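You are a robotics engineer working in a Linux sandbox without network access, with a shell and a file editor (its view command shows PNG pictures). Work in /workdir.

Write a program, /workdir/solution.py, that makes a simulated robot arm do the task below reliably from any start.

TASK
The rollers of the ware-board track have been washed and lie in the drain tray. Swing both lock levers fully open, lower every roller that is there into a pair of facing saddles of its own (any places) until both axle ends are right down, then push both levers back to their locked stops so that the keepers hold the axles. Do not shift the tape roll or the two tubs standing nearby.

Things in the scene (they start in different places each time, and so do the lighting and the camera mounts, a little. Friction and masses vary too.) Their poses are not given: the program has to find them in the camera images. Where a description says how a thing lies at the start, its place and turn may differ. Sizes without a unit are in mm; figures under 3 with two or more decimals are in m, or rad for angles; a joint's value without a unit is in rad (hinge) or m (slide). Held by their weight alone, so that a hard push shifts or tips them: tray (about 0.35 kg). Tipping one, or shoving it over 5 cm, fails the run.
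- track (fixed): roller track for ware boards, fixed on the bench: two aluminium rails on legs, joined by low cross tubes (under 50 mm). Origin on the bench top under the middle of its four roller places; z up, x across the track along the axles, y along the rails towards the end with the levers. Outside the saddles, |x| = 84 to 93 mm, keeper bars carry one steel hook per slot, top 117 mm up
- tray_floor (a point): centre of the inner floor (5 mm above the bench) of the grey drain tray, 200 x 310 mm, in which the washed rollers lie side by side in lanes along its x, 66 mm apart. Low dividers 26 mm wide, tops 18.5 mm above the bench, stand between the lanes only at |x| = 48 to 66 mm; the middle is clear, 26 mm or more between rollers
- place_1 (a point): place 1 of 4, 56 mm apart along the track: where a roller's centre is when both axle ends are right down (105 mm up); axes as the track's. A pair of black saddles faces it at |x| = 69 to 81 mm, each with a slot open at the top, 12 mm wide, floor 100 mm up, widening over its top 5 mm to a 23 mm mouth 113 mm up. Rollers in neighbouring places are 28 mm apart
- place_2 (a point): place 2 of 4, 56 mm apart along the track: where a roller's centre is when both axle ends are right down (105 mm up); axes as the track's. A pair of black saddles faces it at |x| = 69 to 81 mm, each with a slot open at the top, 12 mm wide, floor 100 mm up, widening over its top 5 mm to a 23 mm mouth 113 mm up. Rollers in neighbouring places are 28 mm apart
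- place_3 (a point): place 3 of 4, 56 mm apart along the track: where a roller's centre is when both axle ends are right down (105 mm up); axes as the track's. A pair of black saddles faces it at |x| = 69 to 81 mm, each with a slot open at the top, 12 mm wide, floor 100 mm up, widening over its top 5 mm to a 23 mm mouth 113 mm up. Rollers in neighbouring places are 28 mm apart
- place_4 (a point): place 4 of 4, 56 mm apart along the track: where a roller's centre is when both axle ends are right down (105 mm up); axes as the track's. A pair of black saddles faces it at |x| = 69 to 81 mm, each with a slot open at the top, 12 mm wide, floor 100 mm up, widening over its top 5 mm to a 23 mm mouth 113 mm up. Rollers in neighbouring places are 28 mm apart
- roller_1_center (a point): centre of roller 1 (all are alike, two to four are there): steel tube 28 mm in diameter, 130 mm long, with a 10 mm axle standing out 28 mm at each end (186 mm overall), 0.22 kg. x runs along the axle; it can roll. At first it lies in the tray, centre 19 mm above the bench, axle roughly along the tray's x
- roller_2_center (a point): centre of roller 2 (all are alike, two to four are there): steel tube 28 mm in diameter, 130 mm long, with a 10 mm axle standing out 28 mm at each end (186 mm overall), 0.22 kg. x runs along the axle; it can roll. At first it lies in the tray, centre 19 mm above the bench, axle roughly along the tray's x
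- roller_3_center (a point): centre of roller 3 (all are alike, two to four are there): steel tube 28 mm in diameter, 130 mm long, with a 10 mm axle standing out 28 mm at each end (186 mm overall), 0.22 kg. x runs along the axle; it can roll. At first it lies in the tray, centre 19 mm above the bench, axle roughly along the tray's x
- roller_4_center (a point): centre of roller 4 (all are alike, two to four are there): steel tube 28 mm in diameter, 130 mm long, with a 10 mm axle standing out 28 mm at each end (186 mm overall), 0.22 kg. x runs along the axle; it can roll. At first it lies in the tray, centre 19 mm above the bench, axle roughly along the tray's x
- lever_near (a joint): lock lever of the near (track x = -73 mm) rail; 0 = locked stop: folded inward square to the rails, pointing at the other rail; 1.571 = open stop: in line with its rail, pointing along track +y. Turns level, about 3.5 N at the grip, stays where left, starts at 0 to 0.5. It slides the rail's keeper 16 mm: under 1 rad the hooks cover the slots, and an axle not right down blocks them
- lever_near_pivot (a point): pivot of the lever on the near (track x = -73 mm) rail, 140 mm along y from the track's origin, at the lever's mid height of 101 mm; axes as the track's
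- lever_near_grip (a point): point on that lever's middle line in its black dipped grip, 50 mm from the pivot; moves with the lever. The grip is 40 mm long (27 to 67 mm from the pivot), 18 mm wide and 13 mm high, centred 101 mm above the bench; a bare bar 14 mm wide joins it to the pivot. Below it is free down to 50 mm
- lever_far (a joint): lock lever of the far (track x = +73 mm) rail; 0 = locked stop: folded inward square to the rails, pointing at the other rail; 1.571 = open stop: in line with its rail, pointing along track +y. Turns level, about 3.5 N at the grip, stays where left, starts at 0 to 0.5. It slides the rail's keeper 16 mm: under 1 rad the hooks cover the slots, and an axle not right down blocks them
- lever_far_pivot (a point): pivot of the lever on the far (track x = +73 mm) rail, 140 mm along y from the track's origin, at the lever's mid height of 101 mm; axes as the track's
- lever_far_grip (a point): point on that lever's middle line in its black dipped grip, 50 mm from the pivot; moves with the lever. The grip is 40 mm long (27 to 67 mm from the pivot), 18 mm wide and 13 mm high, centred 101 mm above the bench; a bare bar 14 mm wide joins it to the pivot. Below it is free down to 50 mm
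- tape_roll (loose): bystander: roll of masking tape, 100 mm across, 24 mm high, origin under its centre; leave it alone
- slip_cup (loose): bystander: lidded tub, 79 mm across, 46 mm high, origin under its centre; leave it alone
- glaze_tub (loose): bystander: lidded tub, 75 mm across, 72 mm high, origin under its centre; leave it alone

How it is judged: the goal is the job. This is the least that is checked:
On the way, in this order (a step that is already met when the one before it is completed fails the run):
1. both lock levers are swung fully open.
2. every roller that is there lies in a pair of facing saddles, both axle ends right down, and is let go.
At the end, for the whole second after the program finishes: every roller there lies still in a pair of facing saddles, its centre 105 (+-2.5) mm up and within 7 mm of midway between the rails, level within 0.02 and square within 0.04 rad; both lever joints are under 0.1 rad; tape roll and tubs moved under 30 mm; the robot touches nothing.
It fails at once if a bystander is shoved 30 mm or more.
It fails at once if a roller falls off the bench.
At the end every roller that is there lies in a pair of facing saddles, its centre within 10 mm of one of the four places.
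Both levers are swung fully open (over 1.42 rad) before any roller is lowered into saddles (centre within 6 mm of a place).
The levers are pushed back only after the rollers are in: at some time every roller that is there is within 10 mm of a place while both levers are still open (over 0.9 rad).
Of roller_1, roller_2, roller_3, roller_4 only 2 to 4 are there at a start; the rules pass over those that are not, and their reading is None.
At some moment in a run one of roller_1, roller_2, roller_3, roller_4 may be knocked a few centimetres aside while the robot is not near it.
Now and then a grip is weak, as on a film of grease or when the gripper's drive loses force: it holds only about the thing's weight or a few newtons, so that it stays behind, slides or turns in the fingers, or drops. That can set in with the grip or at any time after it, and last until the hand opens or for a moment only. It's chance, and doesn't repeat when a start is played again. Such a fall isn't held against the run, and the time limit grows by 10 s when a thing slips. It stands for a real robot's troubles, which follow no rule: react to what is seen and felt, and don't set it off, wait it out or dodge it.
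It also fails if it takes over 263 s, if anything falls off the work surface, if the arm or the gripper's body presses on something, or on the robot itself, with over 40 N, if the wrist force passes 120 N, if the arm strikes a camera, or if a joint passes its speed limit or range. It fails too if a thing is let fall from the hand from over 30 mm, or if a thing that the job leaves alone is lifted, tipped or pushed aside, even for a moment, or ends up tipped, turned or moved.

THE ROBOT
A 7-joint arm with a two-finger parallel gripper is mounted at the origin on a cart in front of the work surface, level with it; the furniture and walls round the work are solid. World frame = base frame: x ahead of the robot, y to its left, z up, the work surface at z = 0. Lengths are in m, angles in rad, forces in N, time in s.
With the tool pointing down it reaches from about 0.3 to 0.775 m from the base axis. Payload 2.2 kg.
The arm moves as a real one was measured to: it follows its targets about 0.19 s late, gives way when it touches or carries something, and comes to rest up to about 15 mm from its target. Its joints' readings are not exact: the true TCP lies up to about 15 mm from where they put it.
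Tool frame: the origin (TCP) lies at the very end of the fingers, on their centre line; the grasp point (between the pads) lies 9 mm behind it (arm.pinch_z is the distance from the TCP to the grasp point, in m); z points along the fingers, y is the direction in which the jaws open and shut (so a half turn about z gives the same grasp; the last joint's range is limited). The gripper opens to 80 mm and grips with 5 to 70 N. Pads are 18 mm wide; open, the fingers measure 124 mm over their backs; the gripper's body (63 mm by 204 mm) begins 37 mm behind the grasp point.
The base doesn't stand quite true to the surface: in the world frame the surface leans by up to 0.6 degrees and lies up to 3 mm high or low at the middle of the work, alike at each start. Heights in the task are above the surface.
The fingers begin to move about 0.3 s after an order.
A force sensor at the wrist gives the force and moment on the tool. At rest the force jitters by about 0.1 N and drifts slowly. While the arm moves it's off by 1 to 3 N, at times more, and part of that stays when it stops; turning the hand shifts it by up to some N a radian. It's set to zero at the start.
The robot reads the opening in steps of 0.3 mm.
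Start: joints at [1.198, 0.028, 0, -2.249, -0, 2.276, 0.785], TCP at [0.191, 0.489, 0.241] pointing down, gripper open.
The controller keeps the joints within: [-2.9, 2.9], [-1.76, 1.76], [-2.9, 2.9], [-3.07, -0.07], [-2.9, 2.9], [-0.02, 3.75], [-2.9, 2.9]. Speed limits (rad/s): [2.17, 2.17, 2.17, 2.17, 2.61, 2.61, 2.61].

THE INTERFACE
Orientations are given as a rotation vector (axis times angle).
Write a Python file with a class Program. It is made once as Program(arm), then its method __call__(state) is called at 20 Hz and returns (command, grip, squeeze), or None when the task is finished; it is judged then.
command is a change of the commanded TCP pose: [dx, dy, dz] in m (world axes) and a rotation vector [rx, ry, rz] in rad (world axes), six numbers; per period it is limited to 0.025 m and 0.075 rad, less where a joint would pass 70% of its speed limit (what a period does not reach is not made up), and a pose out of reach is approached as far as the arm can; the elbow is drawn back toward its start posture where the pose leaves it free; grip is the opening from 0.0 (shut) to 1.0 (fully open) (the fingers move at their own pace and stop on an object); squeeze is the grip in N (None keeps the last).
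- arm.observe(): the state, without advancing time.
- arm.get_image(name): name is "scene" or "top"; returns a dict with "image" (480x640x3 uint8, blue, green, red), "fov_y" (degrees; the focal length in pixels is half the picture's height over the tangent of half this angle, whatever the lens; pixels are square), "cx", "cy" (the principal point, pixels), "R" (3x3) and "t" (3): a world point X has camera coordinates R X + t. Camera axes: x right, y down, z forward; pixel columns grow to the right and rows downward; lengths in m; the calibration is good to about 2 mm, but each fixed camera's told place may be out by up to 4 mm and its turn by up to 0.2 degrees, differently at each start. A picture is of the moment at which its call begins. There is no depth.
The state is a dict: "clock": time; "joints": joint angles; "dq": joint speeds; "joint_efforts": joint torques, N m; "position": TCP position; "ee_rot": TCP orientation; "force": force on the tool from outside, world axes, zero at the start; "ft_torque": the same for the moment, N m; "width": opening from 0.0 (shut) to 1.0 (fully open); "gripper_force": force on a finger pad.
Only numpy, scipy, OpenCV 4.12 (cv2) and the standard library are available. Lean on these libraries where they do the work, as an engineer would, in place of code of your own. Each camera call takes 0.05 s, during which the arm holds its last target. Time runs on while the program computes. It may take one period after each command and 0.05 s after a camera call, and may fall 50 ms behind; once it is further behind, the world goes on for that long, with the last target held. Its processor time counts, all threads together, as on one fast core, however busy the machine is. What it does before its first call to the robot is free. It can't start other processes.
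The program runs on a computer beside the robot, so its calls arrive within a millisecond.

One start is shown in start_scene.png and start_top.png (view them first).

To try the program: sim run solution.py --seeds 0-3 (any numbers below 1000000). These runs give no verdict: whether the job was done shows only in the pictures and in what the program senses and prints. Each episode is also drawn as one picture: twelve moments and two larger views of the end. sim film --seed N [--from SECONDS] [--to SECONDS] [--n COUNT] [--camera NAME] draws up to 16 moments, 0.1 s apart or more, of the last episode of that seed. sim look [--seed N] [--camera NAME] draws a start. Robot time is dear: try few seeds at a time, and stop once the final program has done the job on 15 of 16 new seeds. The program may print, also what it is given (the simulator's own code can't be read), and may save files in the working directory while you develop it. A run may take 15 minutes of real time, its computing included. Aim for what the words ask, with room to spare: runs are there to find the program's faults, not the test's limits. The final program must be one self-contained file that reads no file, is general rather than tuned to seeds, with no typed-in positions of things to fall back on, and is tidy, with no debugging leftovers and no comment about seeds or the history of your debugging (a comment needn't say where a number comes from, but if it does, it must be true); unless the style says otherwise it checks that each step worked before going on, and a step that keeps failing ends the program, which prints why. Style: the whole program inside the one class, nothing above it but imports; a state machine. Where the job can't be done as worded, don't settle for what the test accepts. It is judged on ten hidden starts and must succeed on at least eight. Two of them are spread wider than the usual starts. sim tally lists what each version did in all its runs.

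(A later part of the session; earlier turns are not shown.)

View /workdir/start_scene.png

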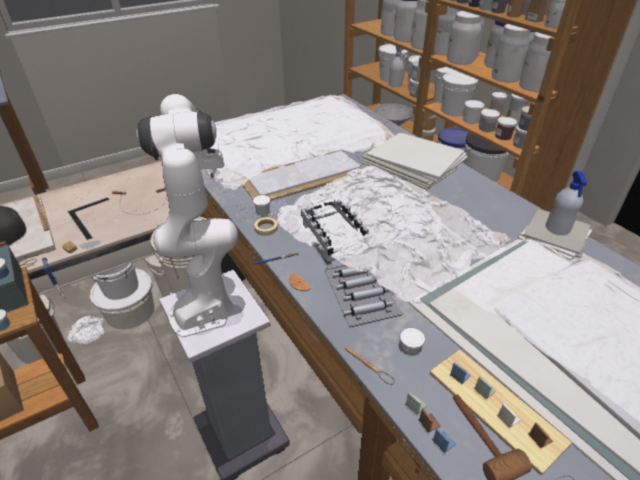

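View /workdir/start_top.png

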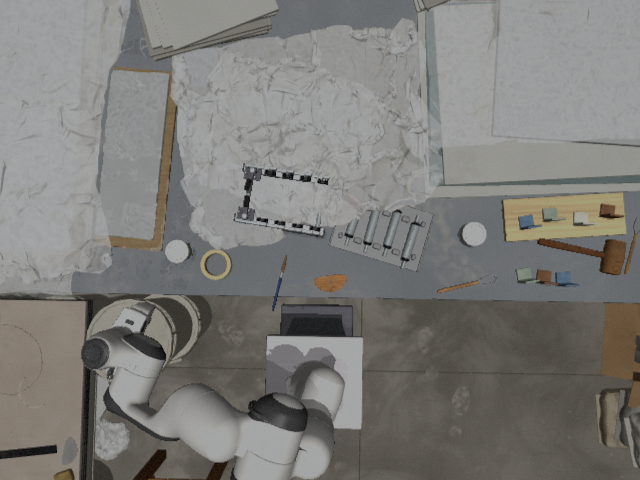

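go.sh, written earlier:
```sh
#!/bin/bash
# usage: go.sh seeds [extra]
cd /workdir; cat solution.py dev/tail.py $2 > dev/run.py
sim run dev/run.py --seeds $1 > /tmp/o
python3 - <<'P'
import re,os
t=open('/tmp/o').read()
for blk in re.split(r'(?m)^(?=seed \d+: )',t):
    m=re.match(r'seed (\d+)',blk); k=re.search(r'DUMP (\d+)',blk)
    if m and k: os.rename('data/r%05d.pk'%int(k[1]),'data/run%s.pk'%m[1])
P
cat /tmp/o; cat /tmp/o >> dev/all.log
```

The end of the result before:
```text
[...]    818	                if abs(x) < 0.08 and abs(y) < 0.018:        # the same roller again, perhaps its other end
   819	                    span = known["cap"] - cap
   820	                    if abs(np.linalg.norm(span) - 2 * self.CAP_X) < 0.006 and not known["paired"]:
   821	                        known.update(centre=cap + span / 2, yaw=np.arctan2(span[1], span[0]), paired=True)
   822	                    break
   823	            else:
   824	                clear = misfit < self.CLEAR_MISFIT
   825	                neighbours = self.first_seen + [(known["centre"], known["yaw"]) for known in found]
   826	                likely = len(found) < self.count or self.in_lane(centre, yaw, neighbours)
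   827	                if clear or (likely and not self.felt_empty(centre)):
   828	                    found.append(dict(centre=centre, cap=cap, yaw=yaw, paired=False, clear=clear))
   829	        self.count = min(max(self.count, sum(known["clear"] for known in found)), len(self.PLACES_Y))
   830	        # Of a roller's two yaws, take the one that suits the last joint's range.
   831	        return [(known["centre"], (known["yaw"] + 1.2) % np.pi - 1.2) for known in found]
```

```bash
cd /workdir && ls dev data | head -80; cat dev/go.sh dev/tail.py dev/ed.py; cat dev/tv.py; grep -n -A70 'seed 249' dev/all.log | tail -120
```

```bash
cd /workdir && sim look --seed 249 --camera top; sim tally | tail -40
```

```text
data:
exp1.pk
look
run0.pk
run1.pk
run10.pk
run101.pk
run11.pk
run12.pk
run15.pk
run157.pk
run16.pk
run175.pk
run190.pk
run20.pk
run203.pk
run249.pk
run272.pk
run3.pk
run337.pk
run5.pk
run6.pk
run8.pk
run9.pk
s00.pk
s01.pk
s02.pk
s03.pk
s04.pk
s05.pk
s06.pk
s07.pk
s08.pk
s09.pk
s10.pk
s11.pk
s12.pk
s13.pk
s14.pk
s15.pk
s16.pk
s17.pk
s18.pk
s19.pk
s20.pk
s21.pk
s22.pk
s23.pk

dev:
all.log
cap.py
drop.py
ed.py
exp1.py
fault.py
go.sh
grab.py
hid.py
hide.py
ident.py
marg.py
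pl.py
plot.py
probe.py
rol.py
rol2.py
run.py
servo.py
tail.py
trk.py
tv.py
util.py
v1.py
v2.py
v3.py
v4.py
v5.py
#!/bin/bash
# usage: go.sh seeds [extra]
cd /workdir; cat solution.py dev/tail.py $2 > dev/run.py
sim run dev/run.py --seeds $1 > /tmp/o
python3 - <<'P'
import re,os
t=open('/tmp/o').read()
for blk in re.split(r'(?m)^(?=seed \d+: )',t):
    m=re.match(r'seed (\d+)',blk); k=re.search(r'DUMP (\d+)',blk)
    if m and k: os.rename('data/r%05d.pk'%int(k[1]),'data/run%s.pk'%m[1])
P
cat /tmp/o; cat /tmp/o >> dev/all.log

import pickle as _pk
_Base = Program
class Program(_Base):
    def __init__(s, arm):
        super().__init__(arm); s.L=[]; s.V=[]; s.dumped=False
    def log(s,*a):
        with np.printoptions(precision=4,suppress=True,linewidth=200,legacy='1.25'):
            print('%.1f'%s.now['clock'],*[round(float(x),4) if isinstance(x,(float,np.floating)) else x for x in a])
    def picture(s):
        v=super().picture(); s.V.append(dict({k:x for k,x in v.items() if k!='grey'},sn=s.state_name)); return v
    def dump(s):
        k=int(abs(s.V[0]['t'][0]*1e7+s.V[0]['t'][1]*1e8))%100000
        _pk.dump((s.L,s.V),open('/workdir/data/r%05d.pk'%k,'wb')); print('DUMP',k)
    def __call__(s,st):
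        try: r=super().__call__(st)
        except Exception:
            s.dump(); raise
        s.L.append(dict(st,goal=s.goal.copy(),exp=s.history[0][0].copy(),trim=s.trim.copy(),off=s.offset.copy(),sn=s.state_name,op=s.opening,re=(s.turn*s.history[0][1].inv()).as_rotvec()))
        if r is None: s.dump()
        return r
class Ed:
    def __init__(s): s.s=open('/workdir/solution.py').read()
    def rep(s,a,b,new):
        i=s.s.index(a); j=s.s.index(b,i) if b else len(s.s); s.s=s.s[:i]+new+s.s[j:]
    def sub(s,a,new):
        assert s.s.count(a)==1,(a,s.s.count(a)); s.s=s.s.replace(a,new)
    def save(s): open('/workdir/solution.py','w').write(s.s)
import sys; sys.path.insert(0,'/workdir')
from util import *; from solution import Program
import time,glob
from cap import patch
from trk import Rz
def prep(c):
    v=dict(c); v.setdefault('state',load(0)['st']); v['grey']=v['image'].max(2).astype(np.float32); v['eye']=-v['R'].T@v['t']; return v
class Q(Program):
    def fit_roller(s,view,model,cap,yaw):
        r=super().fit_roller(view,model,cap,yaw); s.fits.append((r[0],*s.dbg[:3],model is s.whole_model,r[1],r[2],s.dbg[3])); return r
def work(job):
    cv2.setNumThreads(1); P=Q(None); out=[]
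    if isinstance(job,int): V=[loadx(job)]
    else: V=[v for v in pickle.load(open(job,'rb'))[1] if v['sn'] in('survey','inspect')]
    ok=P.find_track(prep(V[0]))
    for i,v in enumerate(V):
        v=prep(v); P.fits=[]; P.count=2; t=time.process_time(); R=P.find_rollers(v); t=time.process_time()-t
        G=[P.plan_grasp(r,R) for r in R]; P.find_levers(v)
        F=[(f,patch(v,f[5],Rz(f[6])[:,1],Rz(f[6])[:,0],.1,.001)[65:-66,:200]) for f in P.fits if f[0]<.3]
        im=rect(v,.06,.3,.72,-.52,.34,.002)
        for (c,y),g in zip(R,G):
            e=v['eye']; q=lambda p:(lambda p:(int((.34-p[1])*500),int((.72-p[0])*500)))(p+(e-p)*(.06-p[2])/(e[2]-p[2]))
            a=Rz(y)[:,0]; cv2.line(im,q(c-.093*a),q(c+.093*a),(0,0,255) if c[2]<.08 else (255,0,0)); cv2.circle(im,q(c+g['shift']*a),3,(0,255,0) if g['tilt']==0 else (0,255,255))
        name=str(job).split('/')[-1][:-3]+'.%d'%i if not isinstance(job,int) else str(job)
        cv2.putText(im,'%s n=%d'%(name,len(R)),(2,14),0,.5,(0,0,255))
        out.append((name,t,R,G,F,im,ok,[P.place_of(r) for r in R]))
    return out
if __name__=='__main__':
    from multiprocessing import Pool
    jobs=(ALL if 'all' in sys.argv else [])+[f for a in sys.argv[1:] for f in sorted(glob.glob('../data/run%s.pk'%a))]
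    O=sum(Pool(4).map(work,jobs),[]); pickle.dump(O,open('/tmp/tv.pk','wb'))
    print('time',np.mean([o[1] for o in O]),max(o[1] for o in O)); print(' '.join('%s:%d'%(o[0],len(o[2])) for o in O if 'run' in o[0]))
    for o in O:
        for g in o[3]:
            if 'plans' in sys.argv and (g['tilt'] or abs(g['shift'])>.011 or g['opening']<.04): print(o[0],'%.3f %.2f %.3f cost %.1f'%(g['shift'],g['tilt'],g['opening'],g['cost']))
    F=sorted([(f,im,o[0]) for o in O for f,im in o[4] if f[0]>.16],key=lambda x:(not x[0][4],x[0][0]))[:200]; ims=[]
    for f,im,n in F:
        im=im.copy(); cv2.putText(im,'%s %.3f %.2f %.2f %.2f %s'%(n,*f[0:4],'W%d'%(f[5][2]*1e3) if f[4] else ''),(0,9),0,.36,(0,0,255)); ims.append(im)
    ims+=[ims[0]*0]*(-len(ims)%10); cv2.imwrite('/tmp/a.png',np.vstack([np.hstack(ims[i:i+10]) for i in range(0,len(ims),10)]))
    ims=[o[5] for o in O]; ims+=[ims[0]*0]*(-len(ims)%5)
    for k in range(0,len(ims),45): cv2.imwrite('/tmp/m%d.png'%(k//45),np.vstack([np.hstack(ims[i:i+5]) for i in range(k,min(k+45,len(ims)),5)]))
1148:seed 249: ran (144.41 s, 7.36 s of it while the program computed)
1149-  peaks (forces smoothed over 0.04 s; joint_speed as a share of its limit): {'wrist_N': 14.72, 'joint_speed': 0.53}
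1150-  printed:
1151-    0.1 track [ 0.5344 -0.0479  0.    ] -0.1382 {-1: 0.35999999999999976, 1: 0.32999999999999974} 2
1152-    10.2 swing -1 0.0 -0.0028 [-0.0254  0.1592  0.0965] [-7.2917  8.8222  1.5982] [ 0.     -0.     -0.0022]
1153-    16.4 swing -1 1.5708 0.0054 [-0.0501  0.1907  0.0971] [11.5724  5.9834 -5.713 ] [ 0.0009 -0.0026 -0.0022]
1154-    22.8 swing 1 1.5708 -0.0001 [0.0556 0.1898 0.0963] [-11.0394  -1.842    0.662 ] [-0.004  -0.0048 -0.0022]
1155-    25.2 inspect {-1: 1.5499999999999992, 1: 1.589999999999999} set() [array([-0.0353, -0.2608,  0.019 ,  0.2431]), array([-0.0699, -0.1992,  0.019 ,  0.2339])]
1156-    25.2 plan [6.5954 0.     0.     0.046 ] 1
1157-    30.8 top -0.0007 [-0.0042  0.0078  0.0022]
1158-    33.3 straddle 0.0114 [-0.0005  0.0001 -0.0114] [ 0.1127  0.1392 -0.2772]
1159-    34.0 closed 0.0269 [ 0.0004 -0.0003 -0.0115] [-0.0004 -0.     -0.0115]
1160-    39.1 seat [ 0.001  -0.0001  0.0056] [0.0473 0.3665 1.0915] [-0.0017  0.0458  0.0278]
1161-    40.2 pressed [ 0.001  -0.0002  0.0054]
1162-    40.9 s: a roller was not felt right down in its saddles; trying again
1163-    42.8 inspect {-1: 1.5499999999999992, 1: 1.589999999999999} set() [array([-0.0701, -0.1918,  0.019 ,  0.2126]), array([ 0.0027, -0.0271,  0.105 , -0.0131])]
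1164-    42.8 plan [-97.2881   0.       0.       0.046 ] 1
1165-    47.4 top 0.0001 [-0.007   0.0061  0.0022]
1166-    49.1 inspect {-1: 1.5499999999999992, 1: 1.589999999999999} {1} [array([-0.07  , -0.1917,  0.019 ,  0.2133]), array([ 0.0036, -0.0271,  0.105 , -0.0146])]
1167-    49.1 plan [15.1744 -0.035   0.      0.046 ] 0
1168-    54.3 top -0.0001 [-0.0047  0.0071  0.0022]
1169-    56.4 straddle 0.0003 [-0.0037  0.002  -0.0003] [-8.2253  5.5991 23.9488]
1170-    57.8 straddle 0.0006 [-0.0002  0.     -0.0006] [-1.4296  1.3487 11.0703]
1171-    57.8 s: the fingers were stopped above the roller's middle; trying again
1172-    60.0 inspect {-1: 1.5499999999999992, 1: 1.589999999999999} {1} [array([-0.0683, -0.1928,  0.019 ,  0.2054]), array([ 0.0036, -0.027 ,  0.105 , -0.0138])]
1173-    60.0 plan [17.5364  0.      0.      0.046 ] 0
1174-    63.8 top -0.0369 [-0.0055  0.0074  0.0022]
1175-    65.5 straddle -0.0134 [-0.0019  0.0005  0.0134] [-1.9055  2.308  13.8162]
1176-    67.0 straddle -0.0135 [-0.0026  0.0009  0.0135] [-0.9234  0.2213  6.1672]
1177-    67.0 s: the fingers were stopped above the roller's middle; trying again
1178-    69.1 inspect {-1: 1.5499999999999992, 1: 1.589999999999999} {1} [array([-0.0683, -0.1928,  0.019 ,  0.2057]), array([ 0.0036, -0.027 ,  0.105 , -0.0138])]
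1179-    69.1 plan [20.2717  0.03    0.1     0.046 ] 0
1180-    74.2 top -0.0004 [-0.0048  0.0077  0.0028]
1181-    76.1 straddle -0.0094 [-0.0039 -0.0014  0.0093] [-1.8113  0.2513 10.1568]
1182-    77.5 straddle -0.0097 [-0.0004 -0.0015  0.0096] [-1.6802 -1.4973 22.7609]
1183-    77.5 s: the fingers were stopped above the roller's middle; trying again
1184-    79.8 inspect {-1: 1.5499999999999992, 1: 1.589999999999999} {1} [array([-0.0674, -0.1931,  0.019 ,  0.2113]), array([ 0.0037, -0.0271,  0.105 , -0.0145])]
1185-    79.8 plan [20.3841  0.      0.      0.046 ] 0
1186-    83.6 top -0.0366 [-0.0052  0.0071  0.0022]
1187-    85.3 straddle -0.0138 [-0.0021  0.0006  0.0138] [-0.0645  0.941   6.9022]
1188-    86.7 straddle -0.0138 [-0.0022  0.0007  0.0138] [-2.1547 -2.3823 14.31  ]
1189-    86.7 s: the fingers were stopped above the roller's middle; trying again
1190-    88.8 inspect {-1: 1.5499999999999992, 1: 1.589999999999999} {1} [array([-0.0673, -0.193 ,  0.019 ,  0.2091]), array([ 0.0036, -0.0271,  0.105 , -0.0153])]
1191-    88.8 plan [20.6857 -0.035   0.1     0.046 ] 0
1192-    93.8 top -0.0004 [-0.0042  0.0077  0.0028]
1193-    95.8 straddle -0.0032 [-0.0045  0.0025  0.0035] [-3.4729  1.9064  8.6021]
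1194-    97.3 straddle -0.002 [-0.0002  0.0002  0.002 ] [-3.22    1.2522  9.1759]
1195-    97.3 s: the fingers were stopped above the roller's middle; trying again
1196-    99.6 inspect {-1: 1.5499999999999992, 1: 1.589999999999999} {1} [array([-0.0655, -0.1942,  0.019 ,  0.2082]), array([ 0.0037, -0.027 ,  0.105 , -0.0138])]
1197-    99.6 plan [23.0399  0.03    0.      0.046 ] 0
1198-    104.1 top -0.0224 [-0.0053  0.0072  0.0022]
1199-    106.7 straddle 0.0117 [ 0.0018  0.0021 -0.0117] [5.0818 0.6169 1.2918]
1200-    108.7 s: the jaws did not close on a roller; trying again
1201-    110.9 inspect {-1: 1.5499999999999992, 1: 1.589999999999999} {1} [array([-0.0655, -0.1934,  0.019 ,  0.2037]), array([ 0.0037, -0.0271,  0.105 , -0.0152])]
1202-    110.9 plan [23.9184  0.03    0.      0.046 ] 0
1203-    116.0 top 0.0001 [-0.0056  0.0071  0.0022]
1204-    118.6 straddle 0.0115 [ 0.0011  0.0008 -0.0115] [ 7.8673 -0.7559  1.797 ]
1205-    119.2 closed 0.0269 [ 0.0011  0.0007 -0.0115] [-0.0311  0.     -0.0115]
1206-    123.8 seat [ 0.0009 -0.0004  0.    ] [-1.3693 -0.2572  2.6898] [ 0.087  -0.0646  0.0015]
1207-    126.5 inspect {-1: 1.5499999999999992, 1: 1.589999999999999} {0, 1} [array([ 0.0016, -0.0829,  0.105 , -0.0052]), array([ 0.0036, -0.0271,  0.105 , -0.0149])]
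1208-    133.3 swing -1 0.0 -0.0003 [-0.0223  0.1617  0.0966] [-2.2963 10.5037  0.3631] [-0.0042 -0.0048 -0.0022]
1209-    140.1 swing 1 0.0 -0.0003 [0.022  0.1617 0.0978] [-4.9196 11.3123  3.8879] [-0.0041 -0.0051 -0.0022]
1210-    142.5 inspect {-1: 0.019999999999999934, 1: 0.029999999999999943} {0, 1} [array([ 0.0016, -0.0829,  0.105 , -0.0067]), array([ 0.0036, -0.0271,  0.105 , -0.0139])]
1211-    2 rollers are seated and both levers are locked
1212-    DUMP 33657
1213-seed 203: ran (112.92 s, 6.52 s of it while the program computed)
1214-  peaks (forces smoothed over 0.04 s; joint_speed as a share of its limit): {'wrist_N': 17.15, 'joint_speed': 0.54}
1215-  printed:
1216-    0.1 track [0.5666 0.1045 0.    ] -0.0764 {-1: 0.49999999999999967, 1: 0.039999999999999925} 3
1217-    10.5 swing -1 0.0 -0.0034 [-0.023   0.1586  0.0964] [-1.7461 10.5787 -0.1994] [-0.     -0.     -0.0016]
1218-    16.6 swing -1 1.5708 0.0081 [-0.0474  0.1933  0.0955] [12.0601  9.0147 -6.0629] [ 0.0016 -0.003  -0.0016]
--
1252:seed 249 drawn, picture: /workdir/pics/film_56_249.png
1253-seed 272 drawn, picture: /workdir/pics/film_56_272.png
1254-4 run
```

```text
picture: /workdir/pics/look_243.png
versions 1-3: 27 runs
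version 4, dev/run.py: 1 runs, on seeds 10; peak wrist force 14 N, highest fall 1 mm, largest shift of a thing to be left alone 9 mm
version 5, dev/run.py: 1 runs, on seeds 10; peak wrist force 3 N, highest fall 0 mm, largest shift of a thing to be left alone 0 mm
version 6, dev/run.py: 1 runs, on seeds 10; peak wrist force 1 N, highest fall 0 mm, largest shift of a thing to be left alone 0 mm
version 7, dev/run.py: 4 runs, on seeds 0,5,8-9; peak wrist force 17 N, highest fall 0 mm, largest shift of a thing to be left alone 7 mm
version 8, dev/run.py: 4 runs, on seeds 0,8-9,15; peak wrist force 18 N, highest fall 1 mm, largest shift of a thing to be left alone 13 mm
version 9, dev/run.py: 4 runs, on seeds 8,101,157,175; peak wrist force 16 N, highest fall 0 mm, largest shift of a thing to be left alone 4 mm
version 10, dev/run.py: 4 runs, on seeds 1,3,12,16; peak wrist force 18 N, highest fall 48 mm, largest shift of a thing to be left alone 3 mm
version 11, dev/run.py: 1 runs, on seeds 20; peak wrist force 16 N, highest fall 17 mm, largest shift of a thing to be left alone 1 mm
version 12, dev/run.py: 3 runs, on seeds 3,6,11; peak wrist force 16 N, highest fall 56 mm, largest shift of a thing to be left alone 148 mm
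version 13, dev/run.py: 1 runs, on seeds 20; peak wrist force 16 N, highest fall 0 mm, largest shift of a thing to be left alone 2 mm
version 14, dev/run.py: 1 runs, on seeds 337; peak wrist force 16 N, highest fall 4 mm, largest shift of a thing to be left alone 11 mm
version 15, dev/run.py: 4 runs, on seeds 190,203,249,272; peak wrist force 17 N, highest fall 0 mm, largest shift of a thing to be left alone 5 mm
The program as it stands hasn't run.
```

View /workdir/pics/look_243.png

```bash
cd /workdir/dev && cat util.py; cat > fl.py <<'E'
import sys,pickle,cv2,numpy as np
rows=[]
for s in sys.argv[1:]:
    L,V=pickle.load(open('../data/run%s.pk'%s,'rb'))
    V=[v for v in V if v['sn'] in('survey','inspect')]
    a,b=V[1]['image'],V[-1]['image']
    rows.append(np.hstack([a,b,cv2.absdiff(a,b)]))
cv2.imwrite('/tmp/a.png',np.vstack(rows))
E
python3 fl.py 3 6 11; grep -n 'seed' all.log | grep -v drawn | tail -30; sed -n 1,3p all.log
```

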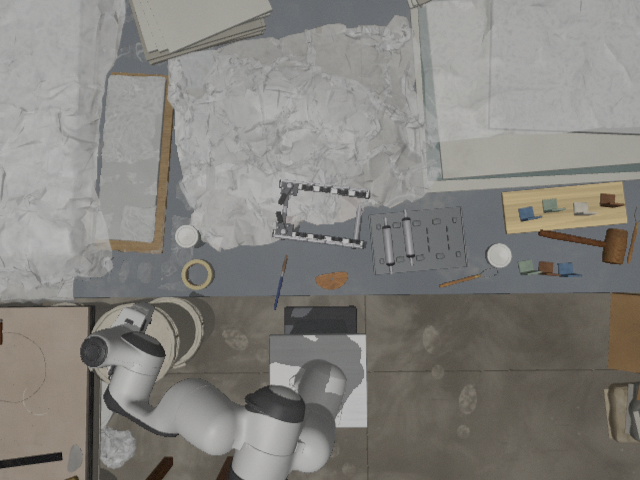

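```text
import numpy as np, cv2, pickle
def load(s): return pickle.load(open('/workdir/data/s%02d.pk'%s,'rb'))
def proj(c,X):
    f=240/np.tan(np.radians(c['fov_y'])/2)
    P=np.asarray(X)@np.asarray(c['R']).T+c['t']
    return np.stack([f*P[...,0]/P[...,2]+c['cx'],f*P[...,1]/P[...,2]+c['cy']],-1)
def rect(c,z,x0,x1,y0,y1,res,interp=cv2.INTER_CUBIC):
    xs=np.arange(x1,x0,-res); ys=np.arange(y1,y0,-res)
    X,Y=np.meshgrid(xs,ys,indexing='ij')
    uv=proj(c,np.stack([X,Y,0*X+z],-1)).astype(np.float32)
    return cv2.remap(c['image'],uv[...,0],uv[...,1],interp)
def loadx(s):
    if s<100: return load(s)['top']
    c=dict(load(1)['top']); c['image']=cv2.imread('/workdir/data/look/%d.png'%s); return c
ALL=list(range(24))+list(range(100,340))
1:seed 10: ran (90.68 s, 11.08 s of it while the program computed)
35:seed 10: ran (36.95 s)
46:seed 10: ran (28.35 s)
56:seed 0: ran (24.54 s, 2.09 s of it while the program computed)
73:seed 5: ran (136.39 s, 5.29 s of it while the program computed)
135:seed 8: ran (61.91 s, 1.91 s of it while the program computed)
168:seed 9: ran (22.98 s, 1.93 s of it while the program computed)
190:seed 0: ran (117.75 s, 4.1 s of it while the program computed)
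239:seed 8: ran (118.9 s, 3.7 s of it while the program computed)
290:seed 9: ran (126.96 s, 4.36 s of it while the program computed)
339:seed 15: ran (125.02 s, 4.28 s of it while the program computed)
394:seed 8: ran (86.2 s, 2.4 s of it while the program computed)
422:seed 101: ran (127.57 s, 4.53 s of it while the program computed)
463:seed 175: ran (87.35 s, 2.4 s of it while the program computed)
493:seed 157: ran (125.01 s, 4.61 s of it while the program computed)
539:seed 1: ran (138.81 s, 5.96 s of it while the program computed)
596:seed 3: ran (120.81 s, 5.76 s of it while the program computed)
654:seed 12: ran (162.57 s, 7.97 s of it while the program computed)
718:seed 16: ran (113.81 s, 5.86 s of it while the program computed)
769:seed 20: ran (69.11 s, 4.36 s of it while the program computed)
801:seed 3: ran (123.42 s, 5.07 s of it while the program computed)
851:seed 6: ran (141.13 s, 5.83 s of it while the program computed)
910:seed 11: ran (122.61 s, 6.56 s of it while the program computed)
964:seed 20: ran (148.39 s, 7.84 s of it while the program computed)
1024:seed 337: ran (133.99 s, 6.69 s of it while the program computed)
1072:seed 272: ran (103.87 s, 5.37 s of it while the program computed)
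1110:seed 190: ran (112.74 s, 5.29 s of it while the program computed)
1148:seed 249: ran (144.41 s, 7.36 s of it while the program computed)
1213:seed 203: ran (112.92 s, 6.52 s of it while the program computed)
seed 10: ran (90.68 s, 11.08 s of it while the program computed)
  peaks (forces smoothed over 0.04 s; joint_speed as a share of its limit): {'wrist_N': 13.91, 'joint_speed': 0.55}
  printed:
```

View /tmp/a.png

```bash
cd /workdir/dev && sed -n 801,963p all.log | grep -v 'swing\|straddle 0.011\|closed' | cut -c1-230; sed -n 1072,1110p all.log| cut -c1-230
```

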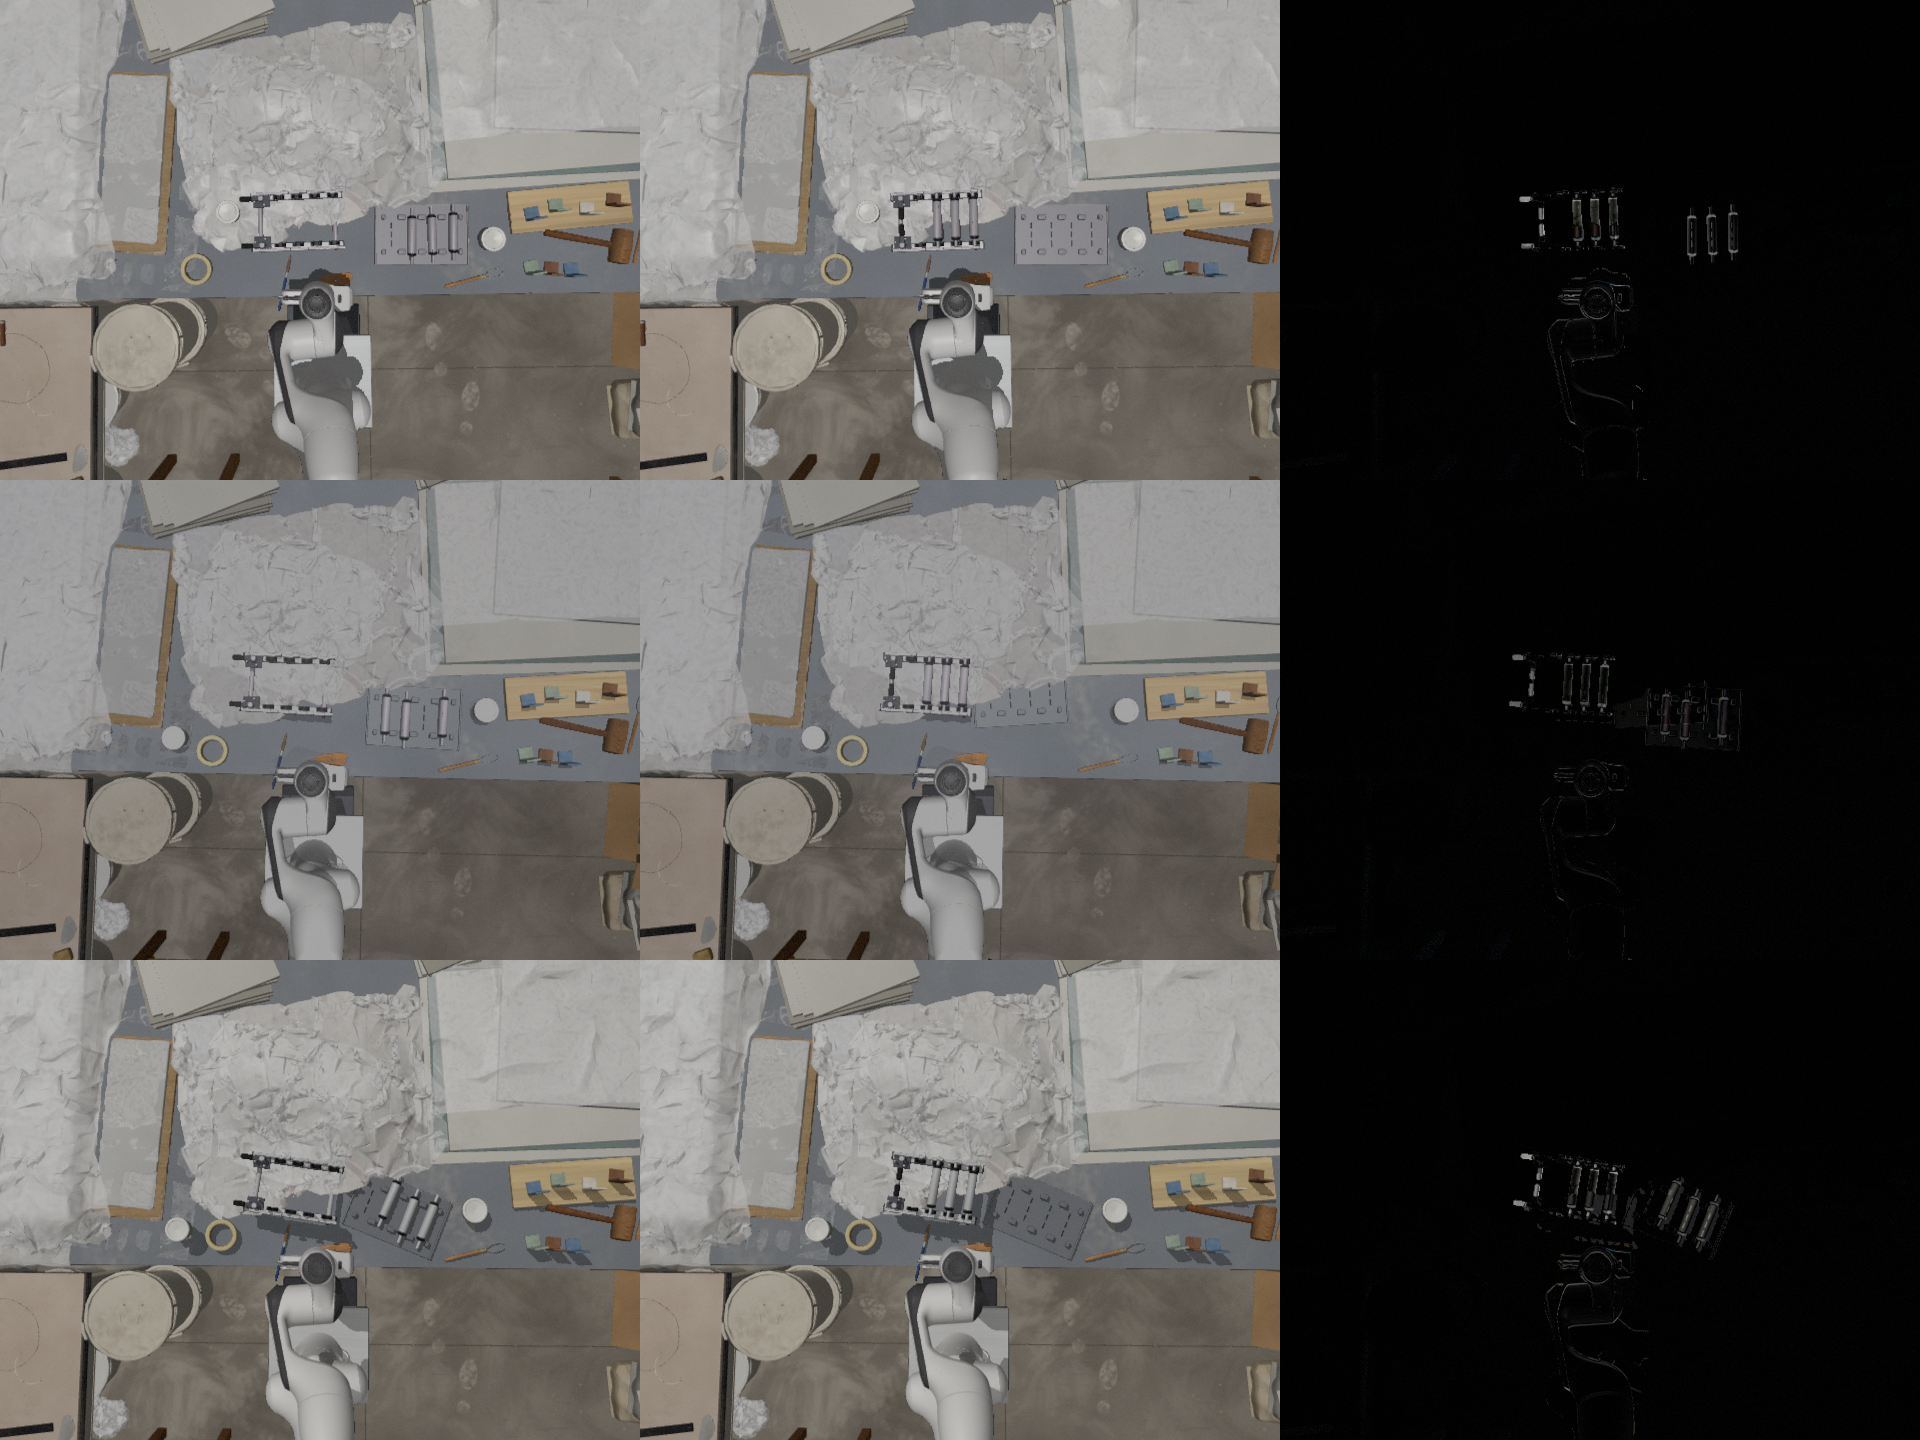

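```text
seed 3: ran (123.42 s, 5.07 s of it while the program computed)
  peaks (forces smoothed over 0.04 s; joint_speed as a share of its limit): {'wrist_N': 15.64, 'joint_speed': 0.51}
  printed:
    0.1 track [0.5233 0.0378 0.    ] 0.0244 {-1: 0.19999999999999982, 1: 0.35999999999999976} 3
    24.5 inspect {-1: 1.619999999999999, 1: 1.5599999999999992} set() [array([-0.0589, -0.3375,  0.019 , -0.041 ]), array([-0.0577, -0.4039,  0.019 , -0.0093]), array([-0.0531, -0.4735,  0.019 , -0.0168])]
    24.5 plan [8.5781 0.     0.     0.046 ] 2
    29.9 top -0.0007 [-0.0029  0.0035  0.0022]
    35.1 STAGED DROP 2 [-0.0101 -0.024   0.1447]
    38.8 s: a roller slipped from the fingers; trying again
    40.7 inspect {-1: 1.619999999999999, 1: 1.5599999999999992} set() [array([-0.0577, -0.404 ,  0.019 , -0.0106]), array([-0.053 , -0.4736,  0.019 , -0.0166]), array([-0.0119,  0.0026,  0.105 ,  0.0177])]
    40.7 plan [-97.3572   0.       0.       0.046 ] 2
    44.8 top -0.0032 [-0.0062  0.0002  0.0022]
    47.3 straddle 0.0109 [-0.0004 -0.0001 -0.0109] [ 0.133  -0.4831 -0.1984]
    52.1 seat [ 0.0016 -0.0002  0.0003] [0.0129 0.0894 2.3164] [0.0188 0.057  0.0195]
    54.6 inspect {-1: 1.609999999999999, 1: 1.5599999999999992} {2} [array([-0.0577, -0.404 ,  0.019 , -0.011 ]), array([ 0.0013,  0.0294,  0.105 , -0.0029]), array([-0.0531, -0.474 ,  0.019 , -0.0103])]
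    54.6 plan [10.2138  0.      0.      0.046 ] 1
    60.4 top -0.0011 [-0.0025  0.0039  0.0022]
    65.8 STAGED DROP 3 [-0.004  -0.0397  0.1441]
    67.6 s: a roller slipped from the fingers; trying again
    69.3 inspect {-1: 1.609999999999999, 1: 1.5599999999999992} {2} [array([ 0.0013,  0.0293,  0.105 , -0.0018]), array([-0.0032, -0.0272,  0.105 , -0.005 ]), array([-0.0531, -0.4735,  0.019 , -0.0172])]
    69.3 plan [-97.2869   0.       0.       0.046 ] 1
    73.2 top -0.0095 [-0.006   0.0003  0.0022]
    80.3 seat [0.0032 0.0001 0.0035] [-1.9913  0.1132  6.2339] [-0.0094 -0.4814  0.0068]
    81.9 pressed [0.003  0.0001 0.0002]
    84.4 inspect {-1: 1.619999999999999, 1: 1.5599999999999992} {1, 2} [array([ 0.0021, -0.0259,  0.105 , -0.0036]), array([ 0.0013,  0.0293,  0.105 , -0.0016]), array([-0.053 , -0.4736,  0.019 , -0.017 ])]
    84.4 plan [11.9224  0.      0.      0.046 ] 0
    90.5 top -0.0014 [-0.0014  0.004   0.0022]
    96.5 STAGED DROP 4 [-0.0003 -0.0844  0.1396]
    97.9 s: a roller slipped from the fingers; trying again
    99.6 inspect {-1: 1.619999999999999, 1: 1.5599999999999992} {1, 2} [array([ 0.0039, -0.0838,  0.105 , -0.002 ]), array([ 0.0021, -0.0259,  0.105 , -0.0039]), array([ 0.0013,  0.0293,  0.105 , -0.0018])]
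    99.6 plan [-96.6394   0.       0.       0.046 ] 0
    103.9 top 0.0003 [-0.0053  0.001   0.0022]
    105.6 inspect {-1: 1.619999999999999, 1: 1.5599999999999992} {0, 1, 2} [array([ 0.0039, -0.0838,  0.105 , -0.0038]), array([ 0.0022, -0.026 ,  0.105 , -0.004 ]), array([ 0.0013,  0.0293,  0.105 , -0.0019])]
    121.6 inspect {-1: 0.039999999999999925, 1: 0.019999999999999934} {0, 1, 2} [array([ 0.0039, -0.0839,  0.105 , -0.0027]), array([ 0.0021, -0.0259,  0.105 , -0.0039]), array([ 0.0013,  0.0293,  0.105 , -0.0018])]
    3 rollers are seated and both levers are locked
    DUMP 56837
seed 6: ran (141.13 s, 5.83 s of it while the program computed)
  peaks (forces smoothed over 0.04 s; joint_speed as a share of its limit): {'wrist_N': 15.8, 'joint_speed': 0.54}
  printed:
    0.1 track [0.57   0.0616 0.    ] -0.0379 {-1: 0.039999999999999925, 1: 0.4399999999999997} 3
    24.8 inspect {-1: 1.5699999999999992, 1: 1.589999999999999} set() [array([-0.0707, -0.4802,  0.019 , -0.0017]), array([-0.0862, -0.3585,  0.019 , -0.0118]), array([-0.0722, -0.2929,  0.019 ,  0.0079])]
    24.8 plan [7.5579 0.     0.     0.046 ] 2
    30.0 top 0.0001 [-0.0016  0.0064  0.002 ]
    35.7 STAGED DROP 4 [0.0002 0.0276 0.1392]
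    37.1 s: a roller slipped from the fingers; trying again
    39.0 inspect {-1: 1.5699999999999992, 1: 1.589999999999999} set() [array([-0.0861, -0.3586,  0.019 , -0.0116]), array([-0.0707, -0.4804,  0.019 ,  0.0063]), array([0.0007, 0.0276, 0.105 , 0.0022])]
    39.0 plan [-97.2858   0.       0.       0.046 ] 2
    43.6 top 0.0006 [-0.0053  0.0037  0.0019]
    45.5 inspect {-1: 1.5699999999999992, 1: 1.589999999999999} {2} [array([-0.0861, -0.3587,  0.019 , -0.0105]), array([-0.0707, -0.4804,  0.019 ,  0.0071]), array([0.0015, 0.0278, 0.105 , 0.0009])]
    45.5 plan [9.2334 0.     0.     0.046 ] 1
    50.8 top -0.0002 [-0.0003  0.0064  0.002 ]
    54.1 STAGED DROP 0 [-0.0862 -0.3587  0.0281]
    56.7 s: a roller slipped from the fingers; trying again
    58.3 inspect {-1: 1.5699999999999992, 1: 1.589999999999999} {2} [array([-0.074 , -0.3487,  0.019 , -0.0025]), array([-0.0708, -0.4912,  0.019 ,  0.0056]), array([0.0015, 0.0278, 0.105 , 0.0018])]
    58.3 plan [8.9253 0.     0.     0.046 ] 1
    63.6 top -0.0002 [-0.0004  0.0065  0.002 ]
    72.2 seat [ 0.0019  0.0003 -0.0007] [-1.0659 -0.3476  5.2042] [ 0.0322 -0.0402 -0.0273]
    74.9 inspect {-1: 1.5699999999999992, 1: 1.589999999999999} {1, 2} [array([-0.0707, -0.4912,  0.019 ,  0.0059]), array([ 0.0034, -0.0274,  0.105 , -0.0071]), array([0.0015, 0.0278, 0.105 , 0.0023])]
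    74.9 plan [12.4159  0.      0.      0.046 ] 0
    80.6 top -0.0012 [0.0016 0.0068 0.002 ]
    85.8 STAGED DROP 1 [-0.0199 -0.1846  0.1455]
    86.8 s: a roller slipped from the fingers; trying again
    88.5 inspect {-1: 1.5699999999999992, 1: 1.589999999999999} {1, 2} [array([ 0.0033, -0.0274,  0.105 , -0.0075]), array([0.0015, 0.0278, 0.105 , 0.0021]), array([-0.0279, -0.2189,  0.019 , -0.0144])]
    88.5 plan [5.5379 0.     0.     0.046 ] 0
    93.8 top 0.0053 [-0.0026  0.0059  0.002 ]
    96.3 straddle 0.0085 [-0.0001 -0.0006 -0.0085] [-0.5509  0.3684  1.8083]
    101.0 seat [ 0.0023 -0.0001  0.0175] [-2.19    0.0029  6.8868] [-0.1557  0.3969  0.173 ]
    103.3 seat [0.0026 0.0014 0.011 ] [ 1.5885 -1.0279  2.6407] [ 0.0659 -0.5546  0.1811]
    104.8 pressed [-0.0005 -0.0003  0.0035]
    105.5 s: a roller was not felt right down in its saddles; trying again
    107.4 inspect {-1: 1.5699999999999992, 1: 1.589999999999999} {1, 2} [array([ 0.0033, -0.0274,  0.105 , -0.0075]), array([ 0.007 , -0.0834,  0.105 , -0.0077]), array([0.0015, 0.0278, 0.105 , 0.0015])]
    107.4 plan [-96.6425   0.       0.       0.046 ] 0
    111.4 top -0.0097 [-0.004   0.0047  0.002 ]
    118.5 seat [ 0.0006 -0.      0.0038] [-1.1936  0.6464  7.0698] [-0.0246  0.582  -0.0322]
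    120.0 pressed [ 0.0003 -0.0002 -0.0009]
    122.7 inspect {-1: 1.5699999999999992, 1: 1.589999999999999} {0, 1, 2} [array([ 0.0034, -0.0274,  0.105 , -0.0062]), array([-0.0003, -0.0838,  0.105 , -0.0129]), array([0.0015, 0.0278, 0.105 , 0.0018])]
    139.1 inspect {-1: 0.019999999999999934, 1: 0.019999999999999934} {0, 1, 2} [array([ 0.0034, -0.0274,  0.105 , -0.0066]), array([-0.0003, -0.0838,  0.105 , -0.0127]), array([0.0015, 0.0277, 0.105 , 0.0021])]
    3 rollers are seated and both levers are locked
    DUMP 69775
seed 11: ran (122.61 s, 6.56 s of it while the program computed)
  peaks (forces smoothed over 0.04 s; joint_speed as a share of its limit): {'wrist_N': 16.21, 'joint_speed': 0.51}
  printed:
    0.1 track [0.5158 0.0493 0.    ] -0.1393 {-1: 0.1099999999999999, 1: 0.3999999999999998} 3
    24.7 inspect {-1: 1.5599999999999992, 1: 1.589999999999999} set() [array([-0.0295, -0.3423,  0.019 , -0.2085]), array([-0.0381, -0.4053,  0.019 , -0.2284]), array([ 0.0133, -0.2752,  0.019 , -0.247 ])]
    24.7 plan [6.9051 0.     0.     0.046 ] 2
    30.1 top -0.0001 [-0.0092  0.0088  0.0021]
    35.3 STAGED DROP 3 [-0.0028  0.0198  0.1438]
    37.0 s: a roller slipped from the fingers; trying again
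    38.7 inspect {-1: 1.5499999999999992, 1: 1.589999999999999} set() [array([-0.0295, -0.3421,  0.019 , -0.2097]), array([-0.0381, -0.4053,  0.019 , -0.2283]), array([-0.0034,  0.03  ,  0.105 , -0.0072])]
    38.7 plan [-97.2689   0.       0.       0.046 ] 2
    43.1 top -0.0093 [-0.0129  0.0048  0.0021]
    50.2 seat [0.0032 0.001  0.0034] [-0.9075  0.0585  5.6178] [-0.0547 -0.294  -0.0196]
    51.7 pressed [0.0024 0.0009 0.0003]
    54.3 inspect {-1: 1.5499999999999992, 1: 1.589999999999999} {2} [array([-0.0295, -0.3422,  0.019 , -0.2086]), array([-0.0381, -0.4052,  0.019 , -0.2297]), array([ 0.0032,  0.029 ,  0.105 , -0.0102])]
    54.3 plan [8.6004 0.     0.     0.046 ] 1
    59.5 top -0.0002 [-0.0076  0.0094  0.0021]
    65.2 STAGED DROP 4 [ 0.0001 -0.0286  0.1391]
    66.6 s: a roller slipped from the fingers; trying again
    68.2 inspect {-1: 1.5599999999999992, 1: 1.589999999999999} {2} [array([ 0.0022, -0.0254,  0.105 , -0.0057]), array([-0.038 , -0.4058,  0.019 , -0.2244]), array([ 0.0033,  0.029 ,  0.105 , -0.0105])]
    68.2 plan [-97.2988   0.       0.       0.046 ] 1
    72.7 top 0.0005 [-0.0125  0.0057  0.0021]
    74.3 inspect {-1: 1.5599999999999992, 1: 1.589999999999999} {1, 2} [array([ 0.003 , -0.0255,  0.105 , -0.0031]), array([-0.038 , -0.4058,  0.019 , -0.225 ]), array([ 0.0032,  0.029 ,  0.105 , -0.0103])]
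    74.3 plan [10.2008  0.      0.      0.046 ] 0
    79.9 top -0.0006 [-0.0062  0.0096  0.0021]
    83.3 STAGED DROP 0 [-0.0381 -0.4058  0.0285]
    85.7 s: a roller slipped from the fingers; trying again
    87.2 inspect {-1: 1.5599999999999992, 1: 1.589999999999999} {1, 2} [array([-0.0224, -0.4143,  0.019 , -0.2361]), array([ 0.0031, -0.0256,  0.105 , -0.0012]), array([ 0.0033,  0.029 ,  0.105 , -0.0096])]
    87.2 plan [10.3847  0.      0.      0.046 ] 0
    93.0 top -0.0008 [-0.0063  0.0098  0.0021]
    101.8 seat [ 0.0014  0.0012 -0.0024] [-1.5865  1.84    9.6028] [0.0826 0.1002 0.1766]
    104.3 inspect {-1: 1.5499999999999992, 1: 1.589999999999999} {0, 1, 2} [array([ 0.0031, -0.0256,  0.105 , -0.0021]), array([ 0.0028, -0.083 ,  0.105 , -0.0004]), array([ 0.0033,  0.029 ,  0.105 , -0.0098])]
    120.5 inspect {-1: 0.029999999999999943, 1: -5.551115123125783e-17} {0, 1, 2} [array([ 0.003 , -0.0256,  0.105 , -0.0011]), array([ 0.0028, -0.083 ,  0.105 ,  0.0013]), array([ 0.0033,  0.0289,  0.105 , -0.0086])]
    3 rollers are seated and both levers are locked
    DUMP 86600
seed 3 drawn, picture: /workdir/pics/film_50_3.png
seed 6 drawn, picture: /workdir/pics/film_50_6.png
seed 11 drawn, picture: /workdir/pics/film_50_11.png
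3 run
seed 272: ran (103.87 s, 5.37 s of it while the program computed)
  peaks (forces smoothed over 0.04 s; joint_speed as a share of its limit): {'wrist_N': 17.26, 'joint_speed': 0.55}
  printed:
    0.1 track [0.5372 0.0988 0.    ] 0.0587 {-1: 0.059999999999999915, 1: 0.2999999999999998} 2
    9.4 swing -1 0.0 -0.0048 [-0.0253  0.1572  0.0975] [-3.0938  9.9648  0.2703] [ 0.     -0.     -0.0019]
    15.5 swing -1 1.5708 0.0071 [-0.0484  0.1918  0.0958] [12.3998  7.4312 -7.3206] [ 0.0018 -0.0044 -0.0019]
    21.9 swing 1 1.5708 -0.001 [0.0565 0.1903 0.0963] [-10.3372  -1.2541   0.6668] [-0.0045 -0.0076 -0.002 ]
    24.6 inspect {-1: 1.5499999999999992, 1: 1.5799999999999992} set() [array([-0.0569, -0.1928,  0.019 ,  0.4633]), array([-0.0218, -0.2508,  0.019 ,  0.4998]), array([ 0.0351, -0.3618,  0.019 ,  0.5555])]
    24.6 plan [6.3102 0.     0.     0.046 ] 2
    29.9 top 0.0003 [-0.0059  0.0118  0.002 ]
    32.4 straddle 0.0114 [-0.0005 -0.     -0.0114] [ 0.1123 -0.1272 -0.0076]
    33.1 closed 0.0269 [ 0.0005 -0.     -0.0115] [-0.0004 -0.     -0.0115]
    38.1 seat [ 0.0013  0.0001 -0.0006] [-1.8548 -0.4222  4.1045] [ 0.0713 -0.1066  0.0114]
    40.7 inspect {-1: 1.5499999999999992, 1: 1.5799999999999992} {2} [array([-0.0569, -0.1928,  0.019 ,  0.4647]), array([ 0.0048,  0.0274,  0.105 , -0.0084]), array([ 0.0351, -0.3618,  0.019 ,  0.5545])]
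    40.7 plan [ 7.8476 -0.035   0.      0.046 ] 1
    46.0 top 0.0008 [-0.0063  0.0114  0.002 ]
    48.1 straddle 0.0002 [-0.0044  0.0009 -0.0002] [-5.9387  2.325  16.3065]
    49.6 straddle 0.0016 [-0.0005 -0.0001 -0.0016] [-2.7665  1.3761  8.9846]
    49.6 s: the fingers were stopped above the roller's middle; trying again
    51.7 inspect {-1: 1.5499999999999992, 1: 1.5799999999999992} {2} [array([ 0.0048,  0.029 ,  0.105 , -0.0007]), array([-0.0537, -0.196 ,  0.019 ,  0.4736]), array([ 0.0371, -0.3632,  0.019 ,  0.5335])]
    51.7 plan [9.1391 0.     0.     0.046 ] 1
    57.4 top -0.0001 [-0.0045  0.0125  0.002 ]
    60.0 straddle 0.0113 [-0.0007  0.0003 -0.0113] [-0.0394 -0.0375  0.1148]
    60.6 closed 0.0269 [ 0.0008 -0.0005 -0.0111] [-0.0004 -0.     -0.0111]
    65.7 seat [0.0009 0.0008 0.0009] [ 0.1927  0.0179 -0.1296] [0.0595 0.0688 0.0283]
    68.3 inspect {-1: 1.5499999999999992, 1: 1.5799999999999992} {1, 2} [array([ 0.0049,  0.0289,  0.105 , -0.0003]), array([ 0.0043, -0.0285,  0.105 , -0.0083]), array([-0.0536, -0.1959,  0.019 ,  0.4696])]
    68.3 plan [11.8249 -0.035   0.1     0.046 ] 0
    73.5 top -0.0001 [-0.0051  0.0114  0.0028]
    75.6 straddle -0.0015 [-0.003   0.0017  0.0018] [-2.9752  1.1139  8.0296]
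    77.4 straddle 0.008 [-0.0033  0.003  -0.0076] [0.8854 0.7146 1.0468]
    77.9 closed 0.0269 [-0.0017  0.0008 -0.0104] [ 0.0361  0.     -0.0105]
    82.6 seat [ 0.0011  0.0013 -0.0005] [0.0694 0.7414 1.0764] [ 0.0039  0.0072 -0.0558]
    85.1 inspect {-1: 1.5499999999999992, 1: 1.5799999999999992} {0, 1, 2} [array([ 0.0048,  0.029 ,  0.105 , -0.0009]), array([ 0.0043, -0.0285,  0.105 , -0.0072]), array([ 0.0035, -0.0844,  0.105 ,  0.0085])]
    92.3 swing -1 0.0 0.0003 [-0.0218  0.1623  0.0966] [-0.0415 10.6558 -0.3548] [-0.0054 -0.008  -0.002 ]
    99.1 swing 1 0.0 -0.0007 [0.0219 0.1613 0.0977] [-5.0903 11.8809  3.694 ] [-0.0055 -0.0077 -0.002 ]
    101.7 inspect {-1: -5.551115123125783e-17, 1: -5.551115123125783e-17} {0, 1, 2} [array([ 0.0048,  0.0289,  0.105 , -0.0014]), array([ 0.0044, -0.0285,  0.105 , -0.008 ]), array([ 0.0035, -0.0845,  0.105 ,  0.0067])]
    3 rollers are seated and both levers are locked
    DUMP 98655
seed 190: ran (112.74 s, 5.29 s of it while the program computed)
```

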